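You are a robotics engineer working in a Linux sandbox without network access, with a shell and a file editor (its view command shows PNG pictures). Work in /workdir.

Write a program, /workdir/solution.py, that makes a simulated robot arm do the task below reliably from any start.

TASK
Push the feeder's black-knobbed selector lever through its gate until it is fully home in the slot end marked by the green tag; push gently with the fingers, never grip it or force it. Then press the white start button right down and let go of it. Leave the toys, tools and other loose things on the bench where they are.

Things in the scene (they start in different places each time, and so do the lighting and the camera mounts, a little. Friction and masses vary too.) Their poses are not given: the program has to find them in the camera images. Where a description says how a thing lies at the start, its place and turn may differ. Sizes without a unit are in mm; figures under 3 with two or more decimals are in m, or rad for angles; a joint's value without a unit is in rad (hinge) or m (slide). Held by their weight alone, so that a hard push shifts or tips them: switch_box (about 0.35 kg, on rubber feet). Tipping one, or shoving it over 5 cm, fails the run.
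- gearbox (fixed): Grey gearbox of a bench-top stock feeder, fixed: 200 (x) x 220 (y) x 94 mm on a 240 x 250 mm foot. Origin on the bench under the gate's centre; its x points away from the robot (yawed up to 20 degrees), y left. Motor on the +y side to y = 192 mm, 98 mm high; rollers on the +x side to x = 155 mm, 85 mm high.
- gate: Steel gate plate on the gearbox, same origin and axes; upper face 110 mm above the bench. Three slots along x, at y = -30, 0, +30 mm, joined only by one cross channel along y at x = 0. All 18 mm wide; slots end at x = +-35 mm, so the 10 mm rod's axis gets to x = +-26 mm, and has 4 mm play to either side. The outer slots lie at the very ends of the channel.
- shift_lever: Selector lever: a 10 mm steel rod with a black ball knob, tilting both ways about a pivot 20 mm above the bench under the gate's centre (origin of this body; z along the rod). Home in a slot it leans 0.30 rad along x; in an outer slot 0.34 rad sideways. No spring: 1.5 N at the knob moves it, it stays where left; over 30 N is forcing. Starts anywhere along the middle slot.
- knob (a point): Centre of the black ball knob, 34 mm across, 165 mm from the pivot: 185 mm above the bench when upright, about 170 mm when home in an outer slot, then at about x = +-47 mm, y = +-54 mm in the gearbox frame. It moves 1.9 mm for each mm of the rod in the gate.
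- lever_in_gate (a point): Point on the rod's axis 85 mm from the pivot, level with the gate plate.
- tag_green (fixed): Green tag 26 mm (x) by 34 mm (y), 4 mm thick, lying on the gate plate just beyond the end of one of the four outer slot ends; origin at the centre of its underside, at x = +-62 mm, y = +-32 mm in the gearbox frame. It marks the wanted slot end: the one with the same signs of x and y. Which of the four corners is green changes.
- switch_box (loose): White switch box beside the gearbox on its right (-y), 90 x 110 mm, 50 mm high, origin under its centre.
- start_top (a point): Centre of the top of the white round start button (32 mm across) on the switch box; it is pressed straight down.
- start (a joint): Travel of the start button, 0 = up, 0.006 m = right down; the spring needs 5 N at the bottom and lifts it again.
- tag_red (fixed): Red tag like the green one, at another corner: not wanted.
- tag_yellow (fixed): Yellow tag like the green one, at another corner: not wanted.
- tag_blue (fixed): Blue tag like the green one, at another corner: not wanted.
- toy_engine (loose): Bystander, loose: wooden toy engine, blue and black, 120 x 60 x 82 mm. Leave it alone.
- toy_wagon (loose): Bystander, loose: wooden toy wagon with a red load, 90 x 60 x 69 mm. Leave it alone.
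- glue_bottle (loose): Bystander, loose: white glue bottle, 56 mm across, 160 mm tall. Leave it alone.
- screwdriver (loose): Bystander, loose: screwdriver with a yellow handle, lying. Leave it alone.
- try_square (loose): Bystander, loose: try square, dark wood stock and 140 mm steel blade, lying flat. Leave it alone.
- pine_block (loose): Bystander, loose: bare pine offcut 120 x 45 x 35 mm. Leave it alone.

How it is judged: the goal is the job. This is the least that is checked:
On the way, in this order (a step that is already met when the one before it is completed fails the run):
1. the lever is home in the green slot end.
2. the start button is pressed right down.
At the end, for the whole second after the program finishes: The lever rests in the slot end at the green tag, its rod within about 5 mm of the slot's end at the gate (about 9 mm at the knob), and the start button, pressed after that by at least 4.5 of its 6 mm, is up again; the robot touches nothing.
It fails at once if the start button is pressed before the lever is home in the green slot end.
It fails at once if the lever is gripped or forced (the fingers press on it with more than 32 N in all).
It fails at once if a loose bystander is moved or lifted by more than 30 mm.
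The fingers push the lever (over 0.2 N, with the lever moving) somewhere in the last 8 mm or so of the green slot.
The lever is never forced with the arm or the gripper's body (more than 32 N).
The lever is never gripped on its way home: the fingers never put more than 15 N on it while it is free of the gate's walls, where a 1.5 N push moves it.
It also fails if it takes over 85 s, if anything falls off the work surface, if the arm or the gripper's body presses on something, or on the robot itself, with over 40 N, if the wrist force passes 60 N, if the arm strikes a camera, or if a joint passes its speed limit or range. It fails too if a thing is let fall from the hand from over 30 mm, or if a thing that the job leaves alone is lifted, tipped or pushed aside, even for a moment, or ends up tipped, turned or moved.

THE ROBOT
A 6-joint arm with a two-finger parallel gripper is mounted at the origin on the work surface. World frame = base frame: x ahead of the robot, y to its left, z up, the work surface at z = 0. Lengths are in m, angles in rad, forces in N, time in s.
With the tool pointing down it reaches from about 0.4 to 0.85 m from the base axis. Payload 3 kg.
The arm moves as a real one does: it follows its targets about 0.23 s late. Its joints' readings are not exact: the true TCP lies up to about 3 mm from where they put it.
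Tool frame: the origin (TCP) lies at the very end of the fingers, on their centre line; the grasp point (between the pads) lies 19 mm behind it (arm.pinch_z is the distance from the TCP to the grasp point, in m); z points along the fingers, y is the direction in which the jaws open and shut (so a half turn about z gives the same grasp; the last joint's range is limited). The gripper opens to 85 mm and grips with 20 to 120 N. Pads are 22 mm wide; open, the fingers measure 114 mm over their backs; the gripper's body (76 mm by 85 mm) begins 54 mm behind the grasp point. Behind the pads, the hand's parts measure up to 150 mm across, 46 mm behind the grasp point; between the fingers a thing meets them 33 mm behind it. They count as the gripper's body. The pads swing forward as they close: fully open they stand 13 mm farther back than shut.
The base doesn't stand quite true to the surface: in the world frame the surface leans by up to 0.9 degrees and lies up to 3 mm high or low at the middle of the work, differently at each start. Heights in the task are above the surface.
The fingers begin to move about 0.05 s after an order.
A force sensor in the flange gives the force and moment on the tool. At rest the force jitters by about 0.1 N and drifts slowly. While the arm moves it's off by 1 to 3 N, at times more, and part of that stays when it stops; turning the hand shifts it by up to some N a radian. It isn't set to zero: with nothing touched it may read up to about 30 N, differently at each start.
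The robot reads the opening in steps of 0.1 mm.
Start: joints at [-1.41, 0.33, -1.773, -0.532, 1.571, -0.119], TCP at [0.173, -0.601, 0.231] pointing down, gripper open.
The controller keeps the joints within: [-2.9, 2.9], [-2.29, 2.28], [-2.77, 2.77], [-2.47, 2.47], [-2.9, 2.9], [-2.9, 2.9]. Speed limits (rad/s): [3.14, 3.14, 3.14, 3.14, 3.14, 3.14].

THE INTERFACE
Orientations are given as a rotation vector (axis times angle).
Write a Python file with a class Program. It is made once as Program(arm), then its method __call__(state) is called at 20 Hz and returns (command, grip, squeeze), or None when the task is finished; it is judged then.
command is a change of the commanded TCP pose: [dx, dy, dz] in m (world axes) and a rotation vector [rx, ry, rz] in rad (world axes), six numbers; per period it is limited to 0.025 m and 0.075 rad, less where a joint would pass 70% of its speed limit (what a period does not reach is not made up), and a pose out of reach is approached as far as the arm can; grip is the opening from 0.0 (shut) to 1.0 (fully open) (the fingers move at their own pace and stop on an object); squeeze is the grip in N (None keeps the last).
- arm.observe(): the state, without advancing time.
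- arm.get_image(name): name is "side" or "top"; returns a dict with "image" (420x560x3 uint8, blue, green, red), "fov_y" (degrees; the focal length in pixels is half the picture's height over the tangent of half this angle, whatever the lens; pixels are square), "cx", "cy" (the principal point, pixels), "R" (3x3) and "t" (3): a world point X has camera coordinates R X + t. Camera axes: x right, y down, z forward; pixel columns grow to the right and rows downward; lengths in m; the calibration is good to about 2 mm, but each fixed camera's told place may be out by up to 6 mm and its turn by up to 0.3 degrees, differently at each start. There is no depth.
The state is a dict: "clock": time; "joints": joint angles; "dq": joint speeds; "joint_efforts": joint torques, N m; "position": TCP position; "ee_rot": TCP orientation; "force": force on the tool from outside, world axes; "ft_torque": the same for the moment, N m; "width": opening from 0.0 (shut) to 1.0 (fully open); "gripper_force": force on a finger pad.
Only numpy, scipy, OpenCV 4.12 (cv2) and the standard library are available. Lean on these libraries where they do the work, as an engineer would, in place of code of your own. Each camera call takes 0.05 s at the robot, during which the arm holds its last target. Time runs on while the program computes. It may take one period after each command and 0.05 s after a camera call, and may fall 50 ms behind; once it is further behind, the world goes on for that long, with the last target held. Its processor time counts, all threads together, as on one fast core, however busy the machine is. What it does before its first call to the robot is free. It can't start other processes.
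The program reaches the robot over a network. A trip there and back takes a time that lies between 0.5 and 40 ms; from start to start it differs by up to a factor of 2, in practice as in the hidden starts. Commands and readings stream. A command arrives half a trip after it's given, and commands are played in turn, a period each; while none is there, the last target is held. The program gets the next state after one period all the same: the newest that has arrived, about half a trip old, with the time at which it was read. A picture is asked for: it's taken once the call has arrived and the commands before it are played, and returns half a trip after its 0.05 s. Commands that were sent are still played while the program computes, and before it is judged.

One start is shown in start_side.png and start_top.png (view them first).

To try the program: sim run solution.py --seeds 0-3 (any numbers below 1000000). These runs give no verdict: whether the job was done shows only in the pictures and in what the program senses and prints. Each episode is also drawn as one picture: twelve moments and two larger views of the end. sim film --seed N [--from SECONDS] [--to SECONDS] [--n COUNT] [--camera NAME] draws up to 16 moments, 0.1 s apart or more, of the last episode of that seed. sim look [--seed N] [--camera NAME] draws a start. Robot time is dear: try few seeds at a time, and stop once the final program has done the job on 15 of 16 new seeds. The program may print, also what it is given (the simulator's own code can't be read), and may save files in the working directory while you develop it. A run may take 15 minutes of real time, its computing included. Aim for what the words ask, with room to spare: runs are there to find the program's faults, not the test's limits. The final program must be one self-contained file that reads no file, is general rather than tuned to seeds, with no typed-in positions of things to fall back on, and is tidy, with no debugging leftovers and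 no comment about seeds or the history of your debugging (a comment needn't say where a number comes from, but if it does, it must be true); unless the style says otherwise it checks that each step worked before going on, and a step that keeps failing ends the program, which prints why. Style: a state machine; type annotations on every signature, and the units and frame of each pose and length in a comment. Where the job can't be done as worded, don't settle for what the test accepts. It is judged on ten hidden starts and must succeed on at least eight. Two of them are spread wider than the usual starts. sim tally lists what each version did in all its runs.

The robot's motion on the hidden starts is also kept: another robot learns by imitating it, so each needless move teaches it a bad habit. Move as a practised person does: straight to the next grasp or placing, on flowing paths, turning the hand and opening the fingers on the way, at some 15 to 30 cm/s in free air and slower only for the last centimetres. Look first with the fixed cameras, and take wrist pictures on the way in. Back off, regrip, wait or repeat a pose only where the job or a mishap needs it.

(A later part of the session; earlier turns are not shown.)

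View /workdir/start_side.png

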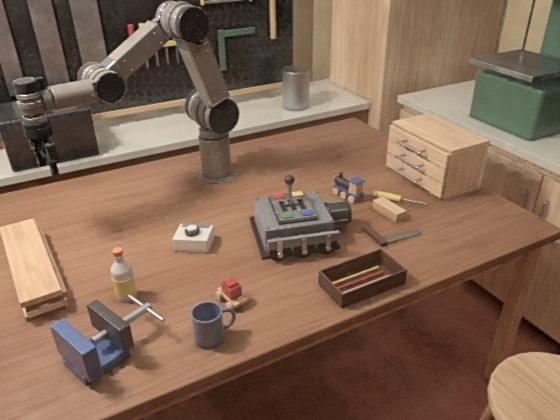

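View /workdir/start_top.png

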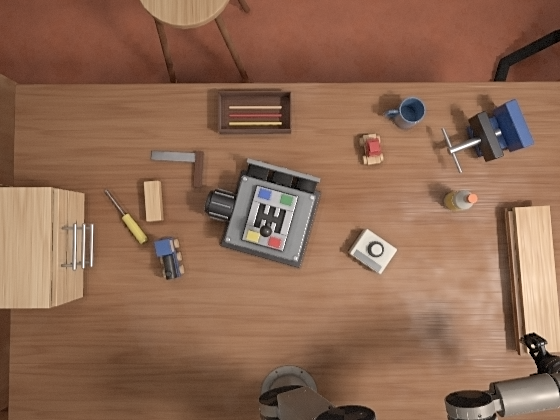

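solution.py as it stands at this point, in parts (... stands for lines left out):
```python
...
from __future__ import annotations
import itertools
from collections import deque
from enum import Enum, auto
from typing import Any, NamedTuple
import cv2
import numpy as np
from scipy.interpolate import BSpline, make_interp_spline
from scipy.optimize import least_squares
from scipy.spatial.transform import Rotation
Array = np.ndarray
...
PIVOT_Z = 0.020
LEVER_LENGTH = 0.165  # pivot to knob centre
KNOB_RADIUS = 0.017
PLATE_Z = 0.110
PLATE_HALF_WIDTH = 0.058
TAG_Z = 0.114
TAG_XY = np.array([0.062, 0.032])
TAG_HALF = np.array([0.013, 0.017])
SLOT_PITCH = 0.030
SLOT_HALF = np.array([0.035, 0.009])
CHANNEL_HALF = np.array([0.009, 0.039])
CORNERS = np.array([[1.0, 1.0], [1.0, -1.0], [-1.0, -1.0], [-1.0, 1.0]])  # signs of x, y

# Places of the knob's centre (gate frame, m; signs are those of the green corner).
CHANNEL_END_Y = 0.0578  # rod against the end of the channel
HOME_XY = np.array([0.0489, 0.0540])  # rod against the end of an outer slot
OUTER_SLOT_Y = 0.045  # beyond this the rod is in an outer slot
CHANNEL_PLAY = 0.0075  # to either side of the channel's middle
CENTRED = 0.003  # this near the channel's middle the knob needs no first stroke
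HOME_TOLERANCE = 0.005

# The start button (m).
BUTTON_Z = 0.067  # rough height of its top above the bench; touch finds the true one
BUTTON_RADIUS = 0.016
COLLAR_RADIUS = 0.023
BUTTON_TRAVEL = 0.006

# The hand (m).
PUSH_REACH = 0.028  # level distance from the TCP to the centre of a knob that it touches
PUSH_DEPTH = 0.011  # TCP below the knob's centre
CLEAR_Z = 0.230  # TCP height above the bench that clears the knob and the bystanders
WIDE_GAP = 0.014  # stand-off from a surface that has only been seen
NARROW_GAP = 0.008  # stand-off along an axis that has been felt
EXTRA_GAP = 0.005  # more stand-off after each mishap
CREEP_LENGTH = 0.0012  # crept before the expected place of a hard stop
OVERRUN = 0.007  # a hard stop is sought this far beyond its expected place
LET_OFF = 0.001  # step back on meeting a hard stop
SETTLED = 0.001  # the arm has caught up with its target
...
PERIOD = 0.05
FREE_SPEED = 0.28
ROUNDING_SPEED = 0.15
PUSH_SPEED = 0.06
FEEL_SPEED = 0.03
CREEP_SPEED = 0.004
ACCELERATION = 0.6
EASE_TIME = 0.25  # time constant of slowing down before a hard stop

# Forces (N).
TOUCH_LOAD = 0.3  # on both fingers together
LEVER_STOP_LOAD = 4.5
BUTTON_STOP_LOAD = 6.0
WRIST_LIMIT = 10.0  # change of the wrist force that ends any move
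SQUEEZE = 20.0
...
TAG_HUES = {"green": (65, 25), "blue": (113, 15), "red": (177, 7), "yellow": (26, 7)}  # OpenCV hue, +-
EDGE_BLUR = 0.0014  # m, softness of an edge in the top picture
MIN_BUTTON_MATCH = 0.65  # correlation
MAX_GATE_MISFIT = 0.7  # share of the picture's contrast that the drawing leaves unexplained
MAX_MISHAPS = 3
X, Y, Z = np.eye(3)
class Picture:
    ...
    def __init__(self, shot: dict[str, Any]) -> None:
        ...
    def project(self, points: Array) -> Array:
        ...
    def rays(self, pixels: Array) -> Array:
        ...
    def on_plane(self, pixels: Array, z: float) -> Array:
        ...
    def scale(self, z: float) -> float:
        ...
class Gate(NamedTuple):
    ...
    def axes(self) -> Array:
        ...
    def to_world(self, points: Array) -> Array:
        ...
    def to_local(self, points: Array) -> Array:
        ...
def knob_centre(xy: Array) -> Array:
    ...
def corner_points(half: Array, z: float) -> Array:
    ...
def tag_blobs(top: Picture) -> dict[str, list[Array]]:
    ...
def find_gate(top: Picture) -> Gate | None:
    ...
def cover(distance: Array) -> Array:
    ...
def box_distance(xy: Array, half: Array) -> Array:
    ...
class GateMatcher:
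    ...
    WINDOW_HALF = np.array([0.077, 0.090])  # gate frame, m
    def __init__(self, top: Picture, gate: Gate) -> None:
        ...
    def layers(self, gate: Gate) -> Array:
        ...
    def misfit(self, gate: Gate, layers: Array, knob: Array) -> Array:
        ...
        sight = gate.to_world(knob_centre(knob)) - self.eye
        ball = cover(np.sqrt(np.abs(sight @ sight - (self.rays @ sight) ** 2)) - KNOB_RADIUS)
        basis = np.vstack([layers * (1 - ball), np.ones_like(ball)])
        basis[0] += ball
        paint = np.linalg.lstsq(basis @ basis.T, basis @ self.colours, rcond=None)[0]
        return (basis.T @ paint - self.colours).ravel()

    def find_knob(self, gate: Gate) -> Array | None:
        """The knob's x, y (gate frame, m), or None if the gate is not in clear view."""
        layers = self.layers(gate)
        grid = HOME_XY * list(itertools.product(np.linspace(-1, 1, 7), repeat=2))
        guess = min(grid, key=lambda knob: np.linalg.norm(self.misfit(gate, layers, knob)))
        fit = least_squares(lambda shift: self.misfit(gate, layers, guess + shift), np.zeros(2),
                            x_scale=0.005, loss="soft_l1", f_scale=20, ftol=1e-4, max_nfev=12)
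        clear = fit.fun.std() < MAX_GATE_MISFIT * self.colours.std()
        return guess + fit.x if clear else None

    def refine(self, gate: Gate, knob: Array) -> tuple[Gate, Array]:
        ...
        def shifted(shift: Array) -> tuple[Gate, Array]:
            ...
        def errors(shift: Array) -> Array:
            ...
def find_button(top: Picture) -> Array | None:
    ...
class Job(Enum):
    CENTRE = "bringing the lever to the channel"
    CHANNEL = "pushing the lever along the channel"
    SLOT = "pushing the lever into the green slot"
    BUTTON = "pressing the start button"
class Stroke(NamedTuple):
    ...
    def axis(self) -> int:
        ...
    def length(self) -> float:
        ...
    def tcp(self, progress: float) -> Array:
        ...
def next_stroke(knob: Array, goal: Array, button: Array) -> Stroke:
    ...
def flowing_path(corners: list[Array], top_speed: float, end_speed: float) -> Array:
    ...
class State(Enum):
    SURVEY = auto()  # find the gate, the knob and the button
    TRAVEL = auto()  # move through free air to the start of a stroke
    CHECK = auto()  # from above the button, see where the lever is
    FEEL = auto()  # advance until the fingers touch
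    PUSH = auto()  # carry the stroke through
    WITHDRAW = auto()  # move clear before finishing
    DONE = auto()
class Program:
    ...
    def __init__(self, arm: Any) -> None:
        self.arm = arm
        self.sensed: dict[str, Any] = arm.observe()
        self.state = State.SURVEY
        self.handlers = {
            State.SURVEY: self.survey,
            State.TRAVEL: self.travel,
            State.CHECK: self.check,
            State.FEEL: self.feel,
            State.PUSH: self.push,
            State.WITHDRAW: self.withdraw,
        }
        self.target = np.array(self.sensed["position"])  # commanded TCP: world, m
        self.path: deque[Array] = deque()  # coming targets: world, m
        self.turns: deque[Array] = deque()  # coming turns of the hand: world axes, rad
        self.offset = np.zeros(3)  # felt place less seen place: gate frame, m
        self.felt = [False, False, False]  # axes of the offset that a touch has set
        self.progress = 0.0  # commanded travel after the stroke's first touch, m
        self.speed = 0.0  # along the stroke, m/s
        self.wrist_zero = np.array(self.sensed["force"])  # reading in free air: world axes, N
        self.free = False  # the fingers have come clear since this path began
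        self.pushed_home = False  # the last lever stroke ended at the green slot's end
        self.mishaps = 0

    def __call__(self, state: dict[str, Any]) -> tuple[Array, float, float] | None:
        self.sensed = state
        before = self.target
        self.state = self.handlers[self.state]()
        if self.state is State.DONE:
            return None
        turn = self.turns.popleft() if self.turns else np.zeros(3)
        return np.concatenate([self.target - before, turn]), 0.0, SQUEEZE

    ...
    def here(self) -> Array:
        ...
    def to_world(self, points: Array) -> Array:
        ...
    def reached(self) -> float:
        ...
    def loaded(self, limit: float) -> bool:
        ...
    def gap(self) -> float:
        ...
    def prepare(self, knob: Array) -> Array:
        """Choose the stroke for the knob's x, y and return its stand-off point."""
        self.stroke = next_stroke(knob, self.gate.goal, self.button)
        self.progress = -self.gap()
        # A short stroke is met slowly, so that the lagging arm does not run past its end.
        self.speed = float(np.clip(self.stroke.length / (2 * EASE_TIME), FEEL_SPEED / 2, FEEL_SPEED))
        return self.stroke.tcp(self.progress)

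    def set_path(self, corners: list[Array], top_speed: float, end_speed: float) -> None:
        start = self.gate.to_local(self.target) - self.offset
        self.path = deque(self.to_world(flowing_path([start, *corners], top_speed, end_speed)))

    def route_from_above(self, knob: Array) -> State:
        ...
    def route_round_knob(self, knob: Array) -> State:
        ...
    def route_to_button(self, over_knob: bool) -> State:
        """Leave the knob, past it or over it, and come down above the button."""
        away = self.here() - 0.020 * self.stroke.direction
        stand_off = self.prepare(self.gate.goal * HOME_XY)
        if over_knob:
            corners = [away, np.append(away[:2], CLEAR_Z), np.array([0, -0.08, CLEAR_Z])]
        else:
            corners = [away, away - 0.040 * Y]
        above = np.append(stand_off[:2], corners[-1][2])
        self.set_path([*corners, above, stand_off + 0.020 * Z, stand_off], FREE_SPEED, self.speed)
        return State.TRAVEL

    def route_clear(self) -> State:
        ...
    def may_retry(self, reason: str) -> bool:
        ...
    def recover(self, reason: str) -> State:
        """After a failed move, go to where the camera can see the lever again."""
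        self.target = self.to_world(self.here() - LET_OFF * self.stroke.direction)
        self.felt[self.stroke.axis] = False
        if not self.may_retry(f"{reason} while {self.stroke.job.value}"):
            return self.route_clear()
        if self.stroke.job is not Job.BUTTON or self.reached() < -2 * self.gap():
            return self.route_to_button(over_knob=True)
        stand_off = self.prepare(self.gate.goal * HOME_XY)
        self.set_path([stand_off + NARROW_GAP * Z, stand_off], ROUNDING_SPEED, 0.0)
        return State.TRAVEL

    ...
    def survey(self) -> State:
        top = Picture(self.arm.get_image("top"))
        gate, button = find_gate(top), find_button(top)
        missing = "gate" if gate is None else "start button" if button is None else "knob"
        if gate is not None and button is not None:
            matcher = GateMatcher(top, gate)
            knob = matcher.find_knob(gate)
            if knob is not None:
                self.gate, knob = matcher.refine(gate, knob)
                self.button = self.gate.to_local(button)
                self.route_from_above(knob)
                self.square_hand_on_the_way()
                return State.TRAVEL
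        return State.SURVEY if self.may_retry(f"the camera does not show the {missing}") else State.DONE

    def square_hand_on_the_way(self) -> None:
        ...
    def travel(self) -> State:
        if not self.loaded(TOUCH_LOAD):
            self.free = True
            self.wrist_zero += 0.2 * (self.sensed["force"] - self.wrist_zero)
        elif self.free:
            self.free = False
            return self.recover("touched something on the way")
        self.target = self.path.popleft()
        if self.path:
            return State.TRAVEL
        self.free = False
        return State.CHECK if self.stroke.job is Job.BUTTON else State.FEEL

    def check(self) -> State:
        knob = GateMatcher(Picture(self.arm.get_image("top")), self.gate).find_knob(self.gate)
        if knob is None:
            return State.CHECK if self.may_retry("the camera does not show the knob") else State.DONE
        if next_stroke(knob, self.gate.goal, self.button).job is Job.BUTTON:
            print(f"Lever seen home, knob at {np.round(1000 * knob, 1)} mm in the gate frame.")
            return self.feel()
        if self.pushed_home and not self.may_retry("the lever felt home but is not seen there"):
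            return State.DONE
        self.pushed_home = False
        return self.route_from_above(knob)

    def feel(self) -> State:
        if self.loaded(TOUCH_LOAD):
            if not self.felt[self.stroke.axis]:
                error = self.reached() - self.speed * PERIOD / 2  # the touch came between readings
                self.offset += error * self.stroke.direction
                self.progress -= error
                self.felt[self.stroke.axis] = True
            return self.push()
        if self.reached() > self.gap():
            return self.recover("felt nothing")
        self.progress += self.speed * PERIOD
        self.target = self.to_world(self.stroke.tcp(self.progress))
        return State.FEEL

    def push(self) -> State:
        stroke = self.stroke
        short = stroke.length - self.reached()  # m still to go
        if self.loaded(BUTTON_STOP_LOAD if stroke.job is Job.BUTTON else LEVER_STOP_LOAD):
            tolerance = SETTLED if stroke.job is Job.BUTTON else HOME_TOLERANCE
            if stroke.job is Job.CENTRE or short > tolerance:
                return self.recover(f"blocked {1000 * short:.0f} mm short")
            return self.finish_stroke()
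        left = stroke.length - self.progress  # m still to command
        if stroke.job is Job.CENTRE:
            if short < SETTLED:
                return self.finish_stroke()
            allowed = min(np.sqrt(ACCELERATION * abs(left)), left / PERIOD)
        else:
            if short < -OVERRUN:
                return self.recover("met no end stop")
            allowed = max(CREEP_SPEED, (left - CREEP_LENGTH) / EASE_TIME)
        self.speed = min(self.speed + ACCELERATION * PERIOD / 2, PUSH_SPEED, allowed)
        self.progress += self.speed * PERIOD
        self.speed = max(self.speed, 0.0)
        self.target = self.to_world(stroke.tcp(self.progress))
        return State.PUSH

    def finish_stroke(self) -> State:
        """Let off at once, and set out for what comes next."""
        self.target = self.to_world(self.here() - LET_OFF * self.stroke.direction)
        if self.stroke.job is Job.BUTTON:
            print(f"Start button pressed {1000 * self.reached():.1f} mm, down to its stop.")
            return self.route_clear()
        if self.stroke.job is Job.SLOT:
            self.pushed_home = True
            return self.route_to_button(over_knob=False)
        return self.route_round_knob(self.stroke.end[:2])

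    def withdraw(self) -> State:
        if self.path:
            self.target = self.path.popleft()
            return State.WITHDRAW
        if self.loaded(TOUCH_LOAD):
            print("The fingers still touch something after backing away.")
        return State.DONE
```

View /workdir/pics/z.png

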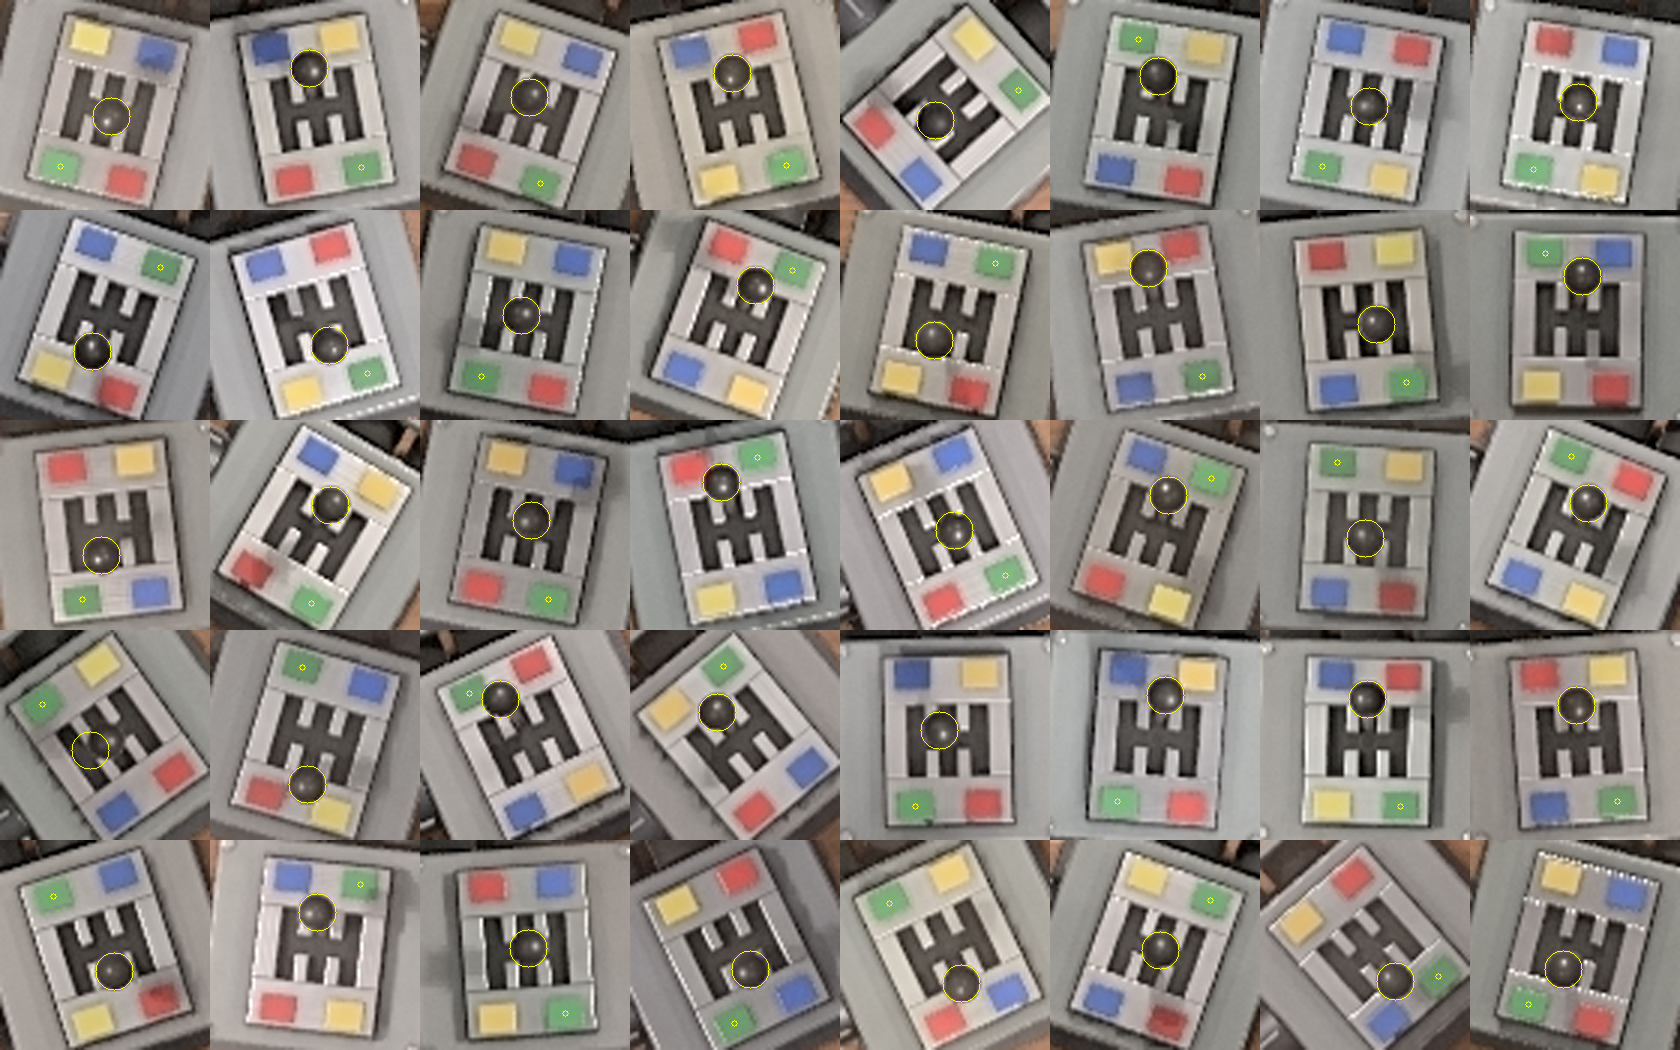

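```bash
cd /workdir; cat > t2.py <<'E'
import pickle
from solution import *
np.set_printoptions(precision=1,suppress=True)
cal=pickle.load(open('data/g_23265.pkl','rb'))['top']; ims=[]
for i in range(2,42):
    top=Picture(dict(cal,image=cv2.imread(f'pics/look_{i}.png')))
    g0=find_gate(top); out=[]
    for mode in range(3):
        m=GateMatcher(top,g0)
        if mode==1: m.colours=np.log(m.colours+10)*100
        if mode==2: m.colours=250*np.tanh(m.colours/np.median(m.colours)/.55)
        L=m.layers(g0); k=min([np.array([x,0]) for x in np.linspace(-.048,.048,13)],key=lambda k:np.linalg.norm(m.misfit(g0,L,k)))
        g,k=m.refine(g0,k); out.append((g,k,m.find_knob(g),m.misfit(g,m.layers(g),k).std()/m.colours.std()))
    print(98+i,[o[1]*1e3 for o in out],[None if o[2] is None else round(float(np.linalg.norm(o[2]-o[1])*1e3),1) for o in out],round(out[2][3],2))
    if i+98 in(124,118,102,122,120,134):
        c=top.project(g.to_world(np.array([0,0,.16]))).astype(int)-20
        im=cv2.resize(top.image[c[1]:c[1]+40,c[0]:c[0]+40],None,fx=13,fy=13,interpolation=cv2.INTER_CUBIC)
        for (g,k,_,_),col in zip(out,[(0,0,255),(0,255,0),(255,255,0)]): cv2.circle(im,tuple(((top.project(g.to_world(knob_centre(k)))-c+.5)*13-.5).round().astype(int)),83,col,1)
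        ims.append(im)
cv2.imwrite('pics/z.png',np.vstack([np.hstack(ims[:3]),np.hstack(ims[3:])]))
E
python3 t2.py
```

View /workdir/pics/z.png

```text
100 [array([-9.9, -1.2]), array([-9.8, -1.1]), array([-9.7, -1. ])] [0.0, 0.0, 0.1] 0.5
101 [array([32.4,  5.5]), array([32.2,  5.6]), array([31.9,  5.6])] [0.0, 0.0, 0.1] 0.59
102 [array([ 8.2, -1.5]), array([ 7.8, -1.5]), array([ 7.4, -1.5])] [0.0, 0.0, 0.0] 0.48
103 [array([30. ,  0.6]), array([29.8,  0.7]), array([29.4,  0.7])] [0.0, 0.0, 0.0] 0.54
104 [array([-20.6,   2.2]), array([-20. ,   2.2]), array([-19.5,   2.3])] [0.0, 0.1, 0.2] 0.55
105 [array([27.4,  0.2]), array([27. ,  0.1]), array([26.7,  0. ])] [0.0, 0.0, 0.0] 0.6
106 [array([-4.3,  0.6]), array([-4.5,  0.5]), array([-4.5,  0.5])] [0.1, 0.1, 0.1] 0.52
107 [array([-0. , -0.9]), array([-0.2, -0.9]), array([-0.5, -0.5])] [0.0, 0.1, 0.0] 0.49
108 [array([-38.3,   3.2]), array([-37.9,   3.1]), array([-37.3,   2.9])] [0.0, 0.0, 0.2] 0.52
109 [array([-29.6,   1.6]), array([-29.3,   1.5]), array([-28.9,   1.4])] [0.1, 0.0, 0.0] 0.61
110 [array([-3.9,  2.6]), array([-4. ,  2.4]), array([-4. ,  2.3])] [0.1, 0.0, 0.0] 0.52
111 [array([31.7, -1.4]), array([31.4, -2.3]), array([31.1, -2.7])] [0.0, 0.0, 0.0] 0.57
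112 [array([-26.6,   2.4]), array([-26.3,   3.1]), array([-25.9,   3.5])] [0.2, 0.1, 0.2] 0.61
113 [array([43.9,  2.8]), array([43.7,  2.7]), array([43.3,  2.6])] [0.0, 0.0, 0.0] 0.52
114 [array([-9.4, -0.3]), array([-9.4,  0.1]), array([-9.5,  0.4])] [0.0, 0.1, 0.0] 0.54
115 [array([35.5, -0.5]), array([35.1, -0.6]), array([34.7, -0.6])] [0.0, 0.0, 0.0] 0.52
116 [array([-29.7,   3.8]), array([-29.4,   3.7]), array([-29.1,   3.9])] [0.2, 0.1, 0.2] 0.57
117 [array([17.5,  1.8]), array([17.1,  1.9]), array([16.6,  2. ])] [0.0, 0.0, 0.0] 0.52
118 [array([ 1.6, -2. ]), array([ 1.1, -2.1]), array([ 0.8, -2.1])] [0.0, 0.0, 0.0] 0.56
119 [array([37.1,  5.4]), array([36.8,  5.4]), array([36.5,  5.2])] [0.0, 0.0, 0.0] 0.51
120 [array([-8.3, -1.1]), array([-8.3, -0.9]), array([-7.9, -1.4])] [15.7, 15.8, 15.7] 0.51
121 [array([28.5,  0.7]), array([28.1,  0.6]), array([27.6,  0.4])] [0.0, 0.0, 0.0] 0.54
122 [array([-14.2,   3.3]), array([-13.9,   3.6]), array([-13.7,   4.5])] [0.1, 0.0, 0.2] 0.46
123 [array([20.5, -0.6]), array([20.2, -0.4]), array([19.8, -0.1])] [0.1, 0.1, 0.1] 0.51
124 [array([-8.1,  1.6]), array([-8.4,  1.4]), array([-8.4,  1. ])] [17.2, 0.0, 0.2] 0.5
125 [array([-44.9,  -0.2]), array([-44.7,  -0.3]), array([-44.3,  -0.4])] [0.0, 0.0, 0.0] 0.51
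126 [array([35. ,  4.3]), array([34.8,  4.4]), array([34.2,  4.7])] [0.0, 0.0, 0.0] 0.47
127 [array([28.2, -1.5]), array([27.9, -1.4]), array([27.6, -1.2])] [0.1, 0.0, 0.1] 0.48
128 [array([0.2, 4.4]), array([-0.2,  4.6]), array([-0.4,  4.9])] [0.0, 0.0, 0.1] 0.46
129 [array([36.9, -0.9]), array([36.7, -1.1]), array([36.3, -1.1])] [0.0, 0.0, 0.0] 0.56
130 [array([30.7, -0.1]), array([30.1,  0.5]), array([29.7,  0.7])] [0.0, 0.0, 0.0] 0.54
131 [array([23.5,  1.3]), array([23.2,  1.2]), array([22.8,  1.1])] [0.0, 0.0, 0.0] 0.5
132 [array([-24.3,   2.3]), array([-24.2,   2. ]), array([-23.9,   2. ])] [0.0, 0.0, 0.0] 0.52
133 [array([29.9,  1.1]), array([29.7,  2. ]), array([29.4,  2.4])] [0.0, 0.0, 0.0] 0.51
134 [array([-4.2, -1.5]), array([-4.5, -1.2]), array([-4.7, -0.8])] [0.0, 0.0, 0.0] 0.54
135 [array([-24.3,   0.2]), array([-24. ,  -0.2]), array([-23.6,  -0.7])] [0.0, 0.0, 0.0] 0.54
136 [array([-37.5,   3.1]), array([-37.3,   3. ]), array([-37. ,   2.9])] [0.0, 0.0, 0.0] 0.49
137 [array([-6.7, -0.8]), array([-6.7, -0.5]), array([-6.6, -0.2])] [0.1, 0.1, 0.2] 0.5
138 [array([-42.3,   1.2]), array([-42. ,   1.3]), array([-41.6,   1.4])] [0.0, 0.0, 0.0] 0.47
139 [array([-21.,   4.]), array([-20.6,   4.8]), array([-20.1,   5.1])] [0.1, 0.1, 0.0] 0.51
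```

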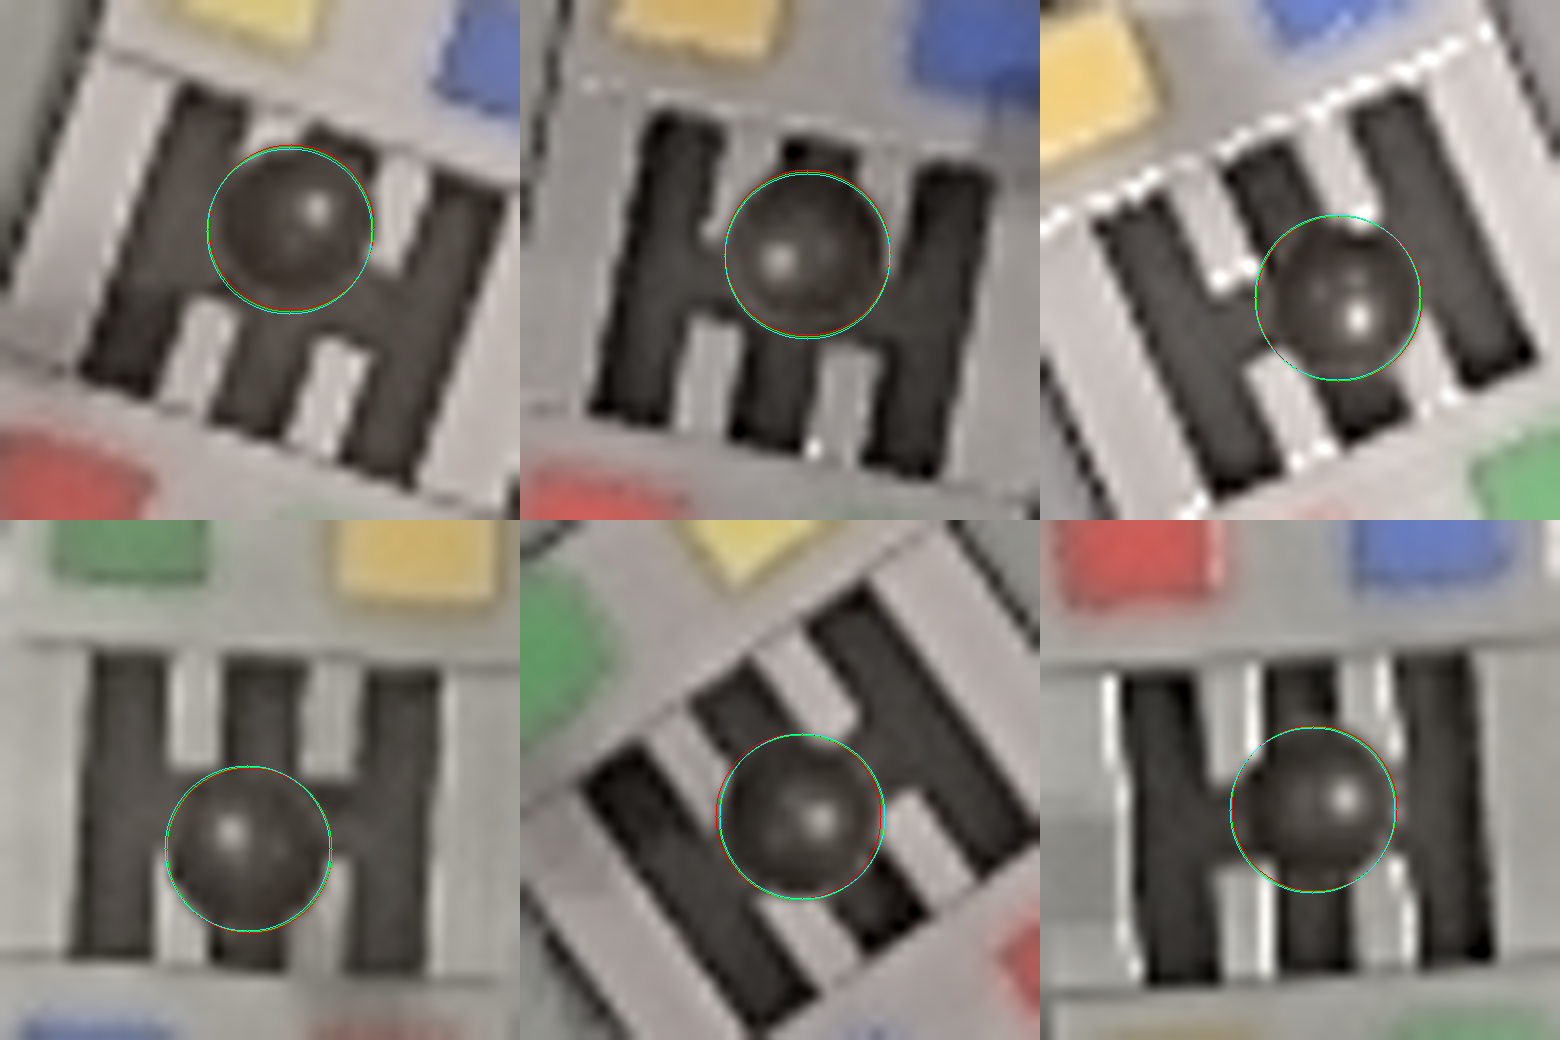

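```bash
cd /workdir; python3 - <<'E'
s=open('solution.py').read()
def rep(a,b):
    global s
    assert s.count(a)==1,a
    s=s.replace(a,b)
rep("HOME_TOLERANCE = 0.005\n","""HOME_TOLERANCE = 0.005
MIDDLE_SLOT = np.linspace([-HOME_XY[0], 0], [HOME_XY[0], 0], 19)
CHANNEL = np.linspace([0, -HOME_XY[1]], [0, HOME_XY[1]], 19)
WHOLE_GATE = np.vstack([CHANNEL, MIDDLE_SLOT, MIDDLE_SLOT + CHANNEL[0], MIDDLE_SLOT + CHANNEL[-1]])
""")
rep('''def find_knob(self, gate: Gate) -> Array | None:
        """The knob's x, y (gate frame, m), or None if the gate is not in clear view."""''','''def find_knob(self, gate: Gate, places: Array) -> Array | None:
        """The knob's x, y near one of `places` (gate frame, m); None without a clear view."""''')
rep("        grid = HOME_XY * list(itertools.product(np.linspace(-1, 1, 7), repeat=2))\n","")
rep("min(grid,","min(places,")
rep("matcher.find_knob(gate)","matcher.find_knob(gate, MIDDLE_SLOT)")
rep('''        knob = GateMatcher(Picture(self.arm.get_image("top")), self.gate).find_knob(self.gate)
''','''        top = Picture(self.arm.get_image("top"))
        knob = GateMatcher(top, self.gate).find_knob(self.gate, WHOLE_GATE)
''')
rep("""            allowed = min(np.sqrt(ACCELERATION * abs(left)), left / PERIOD)
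""","""            left += SETTLED  # negative if the target had run on before the touch was felt
            allowed = min(np.sqrt(ACCELERATION * abs(left)), left / PERIOD)
""")
open('solution.py','w').write(s)
E
cat > wrap.txt <<'E'

import pickle
_P=Program
class Program(_P):
    def __call__(self,s):
        if not hasattr(self,'log'): self.log=[]; self.pk=0
        st=self.state; job=getattr(self,'stroke',None)
        self.sensed=s
        info=None if job is None else (job.job.name,'len %.1f short %.1f'%(job.length*1e3,(job.length-self.reached())*1e3))
        r=_P.__call__(self,s); self.pk=max(self.pk,2*s['gripper_force'])
        self.log.append(dict(s,cmd=self.target.copy(),ph=st.value))
        if st is State.SURVEY and self.state is State.TRAVEL: print('yaw %.0f'%np.degrees(self.gate.yaw),self.gate.goal,(self.stroke.start[:2]*1e3).round(1))
        if st!=self.state and st is State.PUSH: print('  %.1f'%s['clock'],*info,'off',(self.offset*1e3).round(1),end=' ')
        if st!=self.state and st in(State.TRAVEL,State.WITHDRAW) and self.pk>0: print('peak %.1f'%self.pk); self.pk=0
        if r is None: pickle.dump((self.log,self.gate.origin,self.gate.yaw,self.offset),open('/workdir/data/r_%d.pkl'%round(np.degrees(self.gate.yaw)),'wb'))
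        return r
E
cat solution.py wrap.txt > dbg.py; sim run dbg.py --seeds 0-3
```

```text
seed 0: ran (18.37 s)
  peaks (forces smoothed over 0.04 s; joint_speed as a share of its limit): {'wrist_N': 12.56, 'joint_speed': 0.19}
  printed:
    yaw -6 [-1.  1.] [9.8 2.4]
      5.0 CENTRE len 9.8 short 0.5 off [-3.3  0.   0. ] peak 1.5
      8.6 CHANNEL len 55.4 short -0.2 off [-3.3 -7.2  0. ] peak 7.1
      12.3 SLOT len 48.9 short -1.5 off [-3.3 -7.2  0. ] peak 9.2
    Lever seen home, knob at [-48.5  53.9] mm in the gate frame.
    Start button pressed 6.2 mm, down to its stop.
      16.6 BUTTON len 6.0 short -0.2 off [-3.3 -7.2  5.2] peak 11.9
seed 1: ran (16.04 s)
  peaks (forces smoothed over 0.04 s; joint_speed as a share of its limit): {'wrist_N': 15.48, 'joint_speed': 0.19}
  printed:
    yaw -4 [1. 1.] [0.1 1.9]
      5.8 CHANNEL len 55.9 short 0.8 off [  0.  -11.8   0. ] peak 5.9
      9.9 SLOT len 48.8 short -1.6 off [  5.4 -11.8   0. ] peak 12.6
    Lever seen home, knob at [49.3 54.4] mm in the gate frame.
    Start button pressed 6.5 mm, down to its stop.
      14.2 BUTTON len 6.0 short -0.5 off [  5.4 -11.8   6.8] peak 11.9
seed 2: ran (18.23 s)
  peaks (forces smoothed over 0.04 s; joint_speed as a share of its limit): {'wrist_N': 16.4, 'joint_speed': 0.17}
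  printed:
    yaw -38 [ 1. -1.] [35.7  0.1]
      4.9 CENTRE len 35.7 short 0.8 off [-3.2  0.   0. ] peak 1.9
      9.2 CHANNEL len 57.9 short -1.9 off [-3.2 -4.6  0. ] peak 6.7
      12.4 SLOT len 48.9 short 0.3 off [-3.2 -4.6  0. ] peak 12.2
    Lever seen home, knob at [ 49.1 -56.4] mm in the gate frame.
    Start button pressed 6.4 mm, down to its stop.
      16.4 BUTTON len 6.0 short -0.4 off [-3.2 -4.6  0.8] peak 14.8
seed 3: ran (23.27 s)
  peaks (forces smoothed over 0.04 s; joint_speed as a share of its limit): {'wrist_N': 15.55, 'joint_speed': 0.3}
  printed:
    yaw -4 [-1.  1.] [-18.7  -1.7]
      4.7 CENTRE len 18.7 short 0.4 off [-0.2  0.   0. ] Trying again: touched something on the way while pushing the lever along the channel.
    peak 1.6
      12.7 CHANNEL len 60.2 short 0.6 off [-0.2  1.4  0. ] peak 7.2
      16.6 SLOT len 48.2 short -1.9 off [-0.2  1.4  0. ] peak 8.8
    Lever seen home, knob at [-49.6  53.4] mm in the gate frame.
    Start button pressed 6.6 mm, down to its stop.
      21.4 BUTTON len 6.0 short -0.6 off [-0.2  1.4  0.2] peak 14.2
seed 0 drawn, picture: /workdir/pics/film_12_0.png
seed 1 drawn, picture: /workdir/pics/film_12_1.png
seed 2 drawn, picture: /workdir/pics/film_12_2.png
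seed 3 drawn, picture: /workdir/pics/film_12_3.png
4 run
```

```bash
cd /workdir; cat > pp.py <<'E'
import pickle,sys
from solution import *
np.set_printoptions(precision=1,suppress=True,linewidth=200)
A=[];B=[]
for f in sys.argv[1:]:
    log,o,yaw,off=pickle.load(open(f,'rb')); g=Gate(o,yaw,None)
    P=(g.to_local(np.array([l['position'] for l in log]))-off)*1e3; C=(g.to_local(np.array([l['cmd'] for l in log]))-off)*1e3; G=np.array([l['gripper_force'] for l in log])
    im=np.full((640,640,3),255,np.uint8); q=lambda p:(320-4*p[...,1::-1]).astype(np.int32)
    for n in range(0,640,40): cv2.line(im,(n,0),(n,640),(225,)*3); cv2.line(im,(0,n),(640,n),(225,)*3)
    cv2.circle(im,(320,320),68,(0,0,0)); cv2.polylines(im,[q(C)],False,(255,150,0))
    for p,gg in zip(P,G): cv2.circle(im,tuple(q(p)),2,(0,0,255) if gg>.02 else (0,130,0),-1)
    A.append(im); im=np.full((200,1920,3),255,np.uint8); v=np.linalg.norm(np.diff(P,axis=0),axis=1)*20
    for n in range(0,1920,80): cv2.line(im,(n,0),(n,200),(225,)*3)
    for y,c in((v*.6,(255,0,0)),(G*20,(0,0,255)),(P[:,2]*.8,(0,150,0))): cv2.polylines(im,[np.c_[4*np.arange(len(y)),195-y].astype(np.int32)],False,c)
    B.append(im)
cv2.imwrite('pics/p.png',np.vstack([np.hstack(A)]+B))
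E
ls data; python3 pp.py data/r_-4.pkl data/r_-6.pkl data/r_-38.pkl
```

View /workdir/pics/p.png

View /workdir/pics/film_12_2.png

```text
e_-19.pkl
e_35.pkl
g_11480.pkl
g_23265.pkl
g_41565.pkl
g_81589.pkl
g_8168.pkl
g_96475.pkl
r_-38.pkl
r_-4.pkl
r_-6.pkl
```

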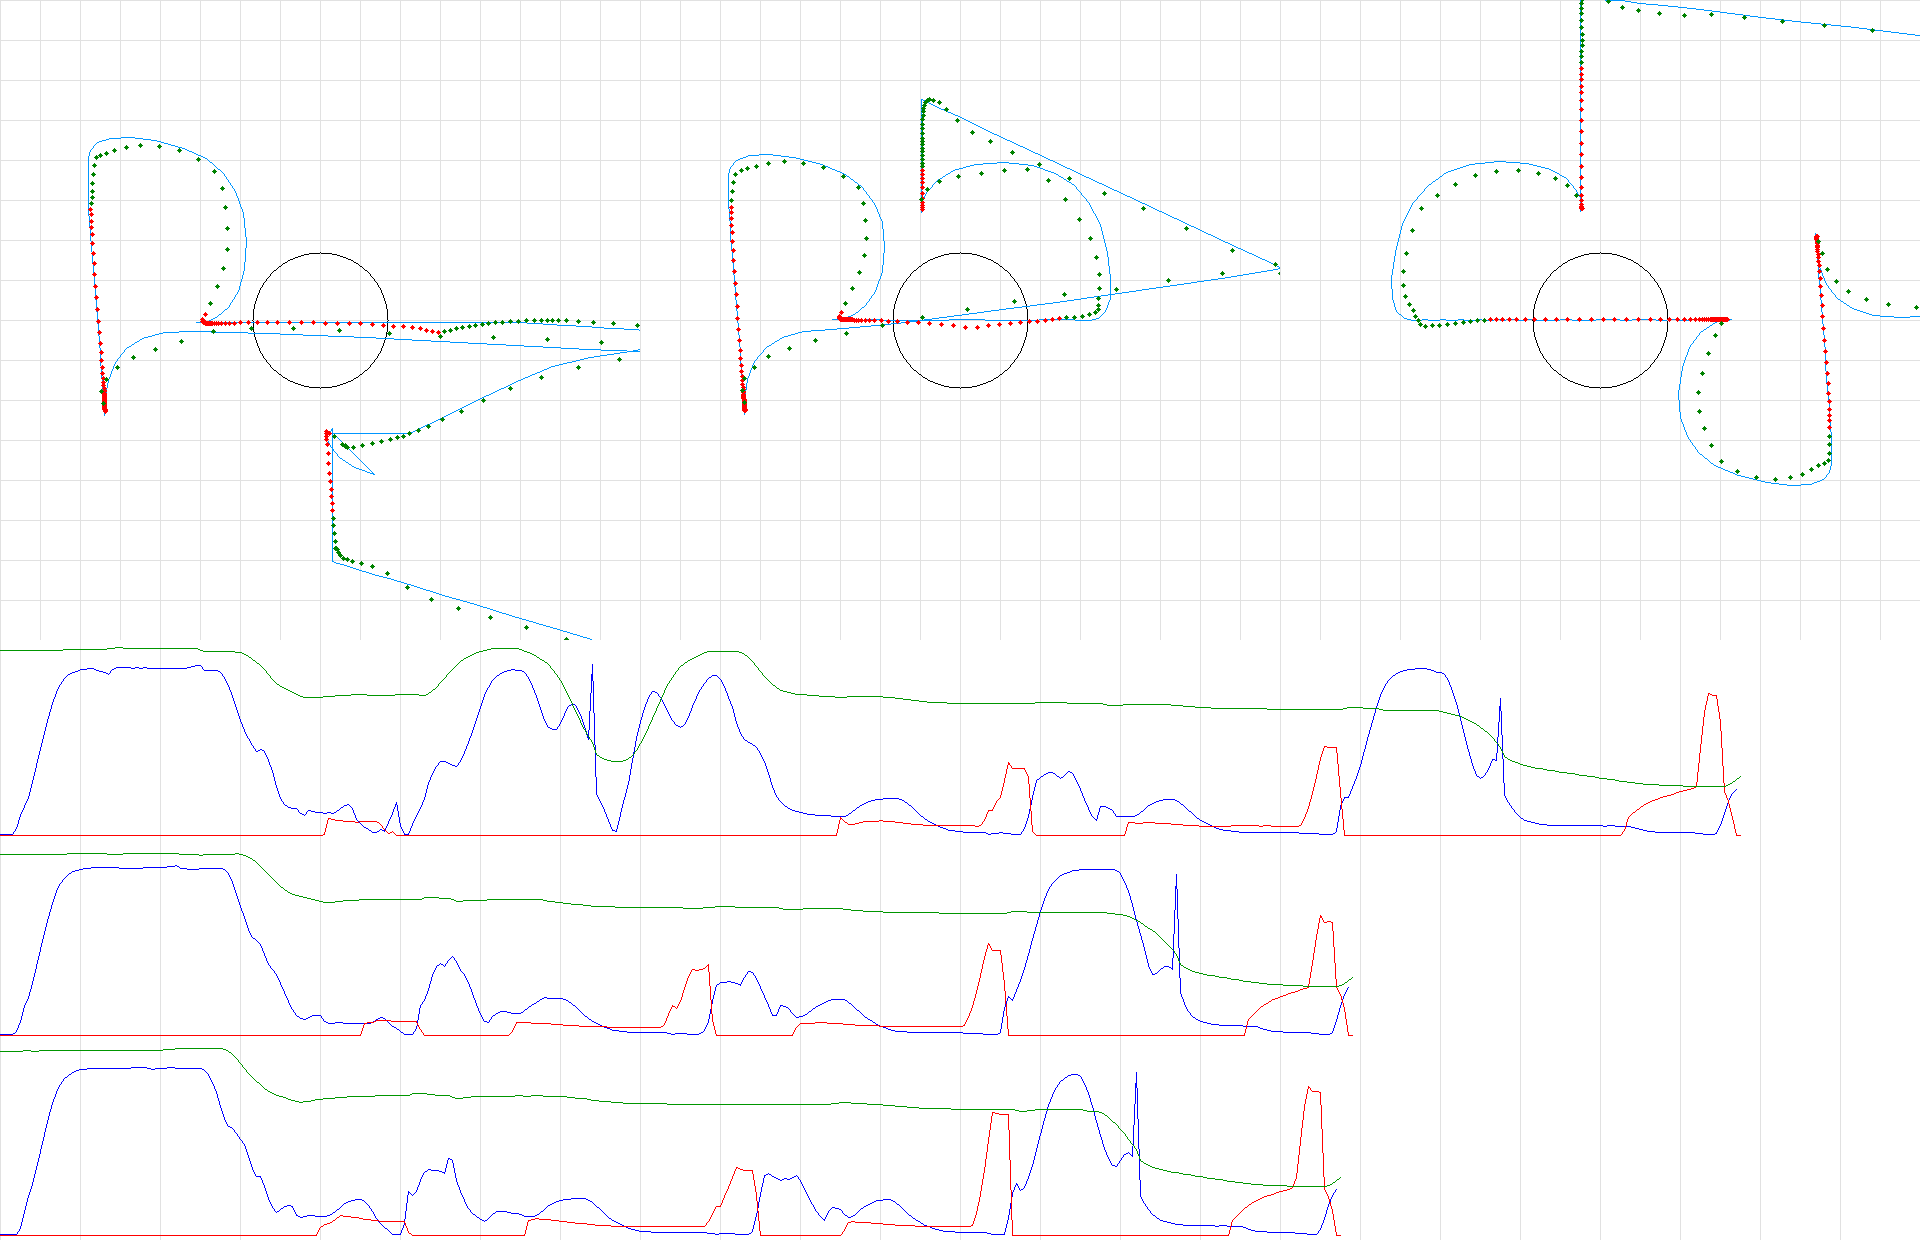

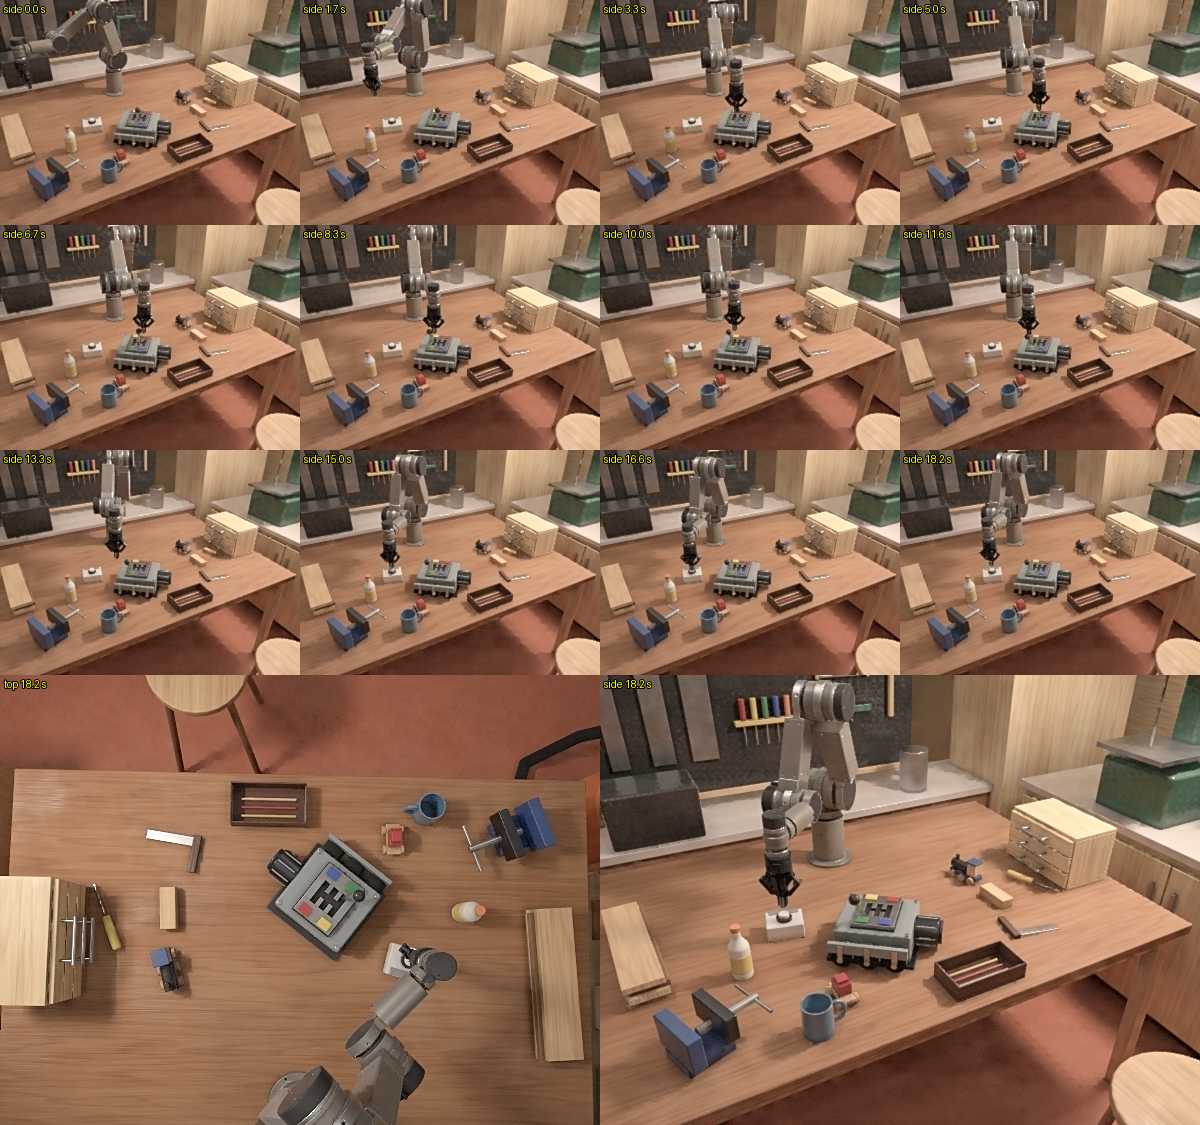

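```bash
cd /workdir; python3 - <<'E'
s=open('solution.py').read()
def rep(a,b):
    global s
    assert s.count(a)==1,a
    s=s.replace(a,b)
rep("BUTTON_Z = 0.067","BUTTON_Z = 0.069")
rep("WIDE_GAP = 0.014","WIDE_GAP = 0.018")
rep("EASE_TIME = 0.25  # time constant of slowing down before a hard stop\n","""EASE_TIME = 0.2  # time constant of slowing down before a hard stop
RESPONSE_TIME = 0.5  # by then the arm has followed a change of course
TIME_LIMIT = 80.0
""")
rep("self.stroke.length / (2 * EASE_TIME)","self.stroke.length / RESPONSE_TIME")
rep("        self.free = False  # the fingers have come clear since this path began\n","        self.path_began = 0.0  # s\n")
rep("        self.mishaps = 0\n","        self.button_down = False  # pressed, and not yet felt to rise\n        self.mishaps = 0\n")
rep("""top_speed, end_speed)))
""","""top_speed, end_speed)))
        self.path_began = self.sensed["clock"]
""")
rep("""        if not self.loaded(TOUCH_LOAD):
            self.free = True
            self.wrist_zero += 0.2 * (self.sensed["force"] - self.wrist_zero)
        elif self.free:
            self.free = False
            return self.recover("touched something on the way")
""","""        if self.sensed["clock"] > self.path_began + RESPONSE_TIME:
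            if self.loaded(TOUCH_LOAD):
                return self.recover("touched something on the way")
            self.wrist_zero += 0.2 * (self.sensed["force"] - self.wrist_zero)
""")
rep("        self.free = False\n","")
rep("""        before = self.target
""","""        if state["clock"] > TIME_LIMIT:
            print("Giving up: out of time.")
            return None
        before = self.target
""")
rep("""        if over_knob:
            corners = [away, np.append(away[:2], CLEAR_Z), np.array([0, -0.08, CLEAR_Z])]
        else:
            corners = [away, away - 0.040 * Y]
""","""        corners = [away, np.append(away[:2], CLEAR_Z)] if over_knob else [away]
        corners.append(corners[-1] - 0.040 * Y)
""")
rep("""        if self.stroke.job is not Job.BUTTON or self.reached() < -2 * self.gap():
            return self.route_to_button(over_knob=True)
        stand_off = self.prepare(self.gate.goal * HOME_XY)
        self.set_path([stand_off + NARROW_GAP * Z, stand_off], ROUNDING_SPEED, 0.0)
        return State.TRAVEL
""","""        return self.route_to_button(over_knob=True)
""")
rep("""down to its stop.")
""","""down to its stop.")
            self.button_down = True
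""")
rep("""    def withdraw(self) -> State:
""","""    def withdraw(self) -> State:
        if self.loaded(TOUCH_LOAD) and self.reached() < BUTTON_TRAVEL - LET_OFF:
            self.button_down = False  # it follows the fingers up
""")
rep("""        if self.loaded(TOUCH_LOAD):
            print("The fingers""","""        if self.button_down:
            print("The start button was not felt to spring back.")
        if self.loaded(TOUCH_LOAD):
            print("The fingers""")
rep("""        self.speed = min(self.speed + ACCELERATION * PERIOD / 2, PUSH_SPEED, allowed)
""","""        self.speed = min(max(self.speed, 0.0) + ACCELERATION * PERIOD / 2, PUSH_SPEED, allowed)
""")
rep("        self.speed = max(self.speed, 0.0)\n","")
open('solution.py','w').write(s)
E
cat solution.py wrap.txt > dbg.py; for s in 3 104 124 132; do sim run dbg.py --seeds $s; done
```

```text
seed 3: ran (18.7 s)
  peaks (forces smoothed over 0.04 s; joint_speed as a share of its limit): {'wrist_N': 13.37, 'joint_speed': 0.24}
  printed:
    yaw -4 [-1.  1.] [-18.7  -1.7]
      4.8 CENTRE len 18.7 short 0.5 off [-0.9  0.   0. ] peak 1.8
      8.6 CHANNEL len 59.5 short 0.1 off [-0.9  0.8  0. ] peak 6.6
      12.1 SLOT len 48.9 short -1.2 off [-0.9  0.8  0. ] peak 8.9
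    Lever seen home, knob at [-49.6  53.4] mm in the gate frame.
    Start button pressed 6.1 mm, down to its stop.
      16.9 BUTTON len 6.0 short -0.1 off [-0.9  0.8 -2.2] peak 12.3
seed 3 drawn, picture: /workdir/pics/film_13_3.png
1 run
seed 104: ran (18.01 s)
  peaks (forces smoothed over 0.04 s; joint_speed as a share of its limit): {'wrist_N': 19.59, 'joint_speed': 0.21}
  printed:
    yaw -48 [ 1. -1.] [-17.1   3.4]
      4.6 CENTRE len 17.1 short 0.3 off [5.5 0.  0. ] peak 1.6
      8.4 CHANNEL len 61.2 short -0.3 off [5.5 2.4 0. ] peak 7.6
      12.0 SLOT len 48.9 short -2.1 off [5.5 2.4 0. ] peak 12.7
    Lever seen home, knob at [ 48.5 -53.6] mm in the gate frame.
    Start button pressed 5.9 mm, down to its stop.
      16.2 BUTTON len 6.0 short 0.1 off [5.5 2.4 1.2] peak 16.9
seed 104 drawn, picture: /workdir/pics/film_14_104.png
1 run
seed 124: ran (18.95 s)
  peaks (forces smoothed over 0.04 s; joint_speed as a share of its limit): {'wrist_N': 13.17, 'joint_speed': 0.2}
  printed:
    yaw 35 [1. 1.] [-7.7 -2.5]
      4.7 CENTRE len 7.7 short 0.3 off [-12.2   0.    0. ] peak 1.3
      8.6 CHANNEL len 60.3 short 0.6 off [-12.2   4.1   0. ] peak 6.5
      12.0 SLOT len 48.9 short -1.4 off [-12.2   4.1   0. ] peak 10.5
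    Lever seen home, knob at [49.1 54.3] mm in the gate frame.
    Start button pressed 6.1 mm, down to its stop.
      17.1 BUTTON len 6.0 short -0.1 off [-12.2   4.1  -0.7] peak 9.8
seed 124 drawn, picture: /workdir/pics/film_15_124.png
1 run
seed 132: ran (17.72 s)
  peaks (forces smoothed over 0.04 s; joint_speed as a share of its limit): {'wrist_N': 13.01, 'joint_speed': 0.2}
  printed:
    yaw 16 [1. 1.] [-25.2   2.7]
      4.5 CENTRE len 25.2 short 0.8 off [-4.1  0.   0. ] peak 1.6
      8.3 CHANNEL len 55.1 short 0.1 off [-4.1  1.   0. ] peak 6.2
      11.4 SLOT len 48.9 short 0.0 off [-4.1  1.   0. ] peak 10.1
    Lever seen home, knob at [47.2 55.5] mm in the gate frame.
    Start button pressed 6.0 mm, down to its stop.
      15.9 BUTTON len 6.0 short 0.0 off [-4.1  1.   7. ] peak 11.0
seed 132 drawn, picture: /workdir/pics/film_16_132.png
1 run
```

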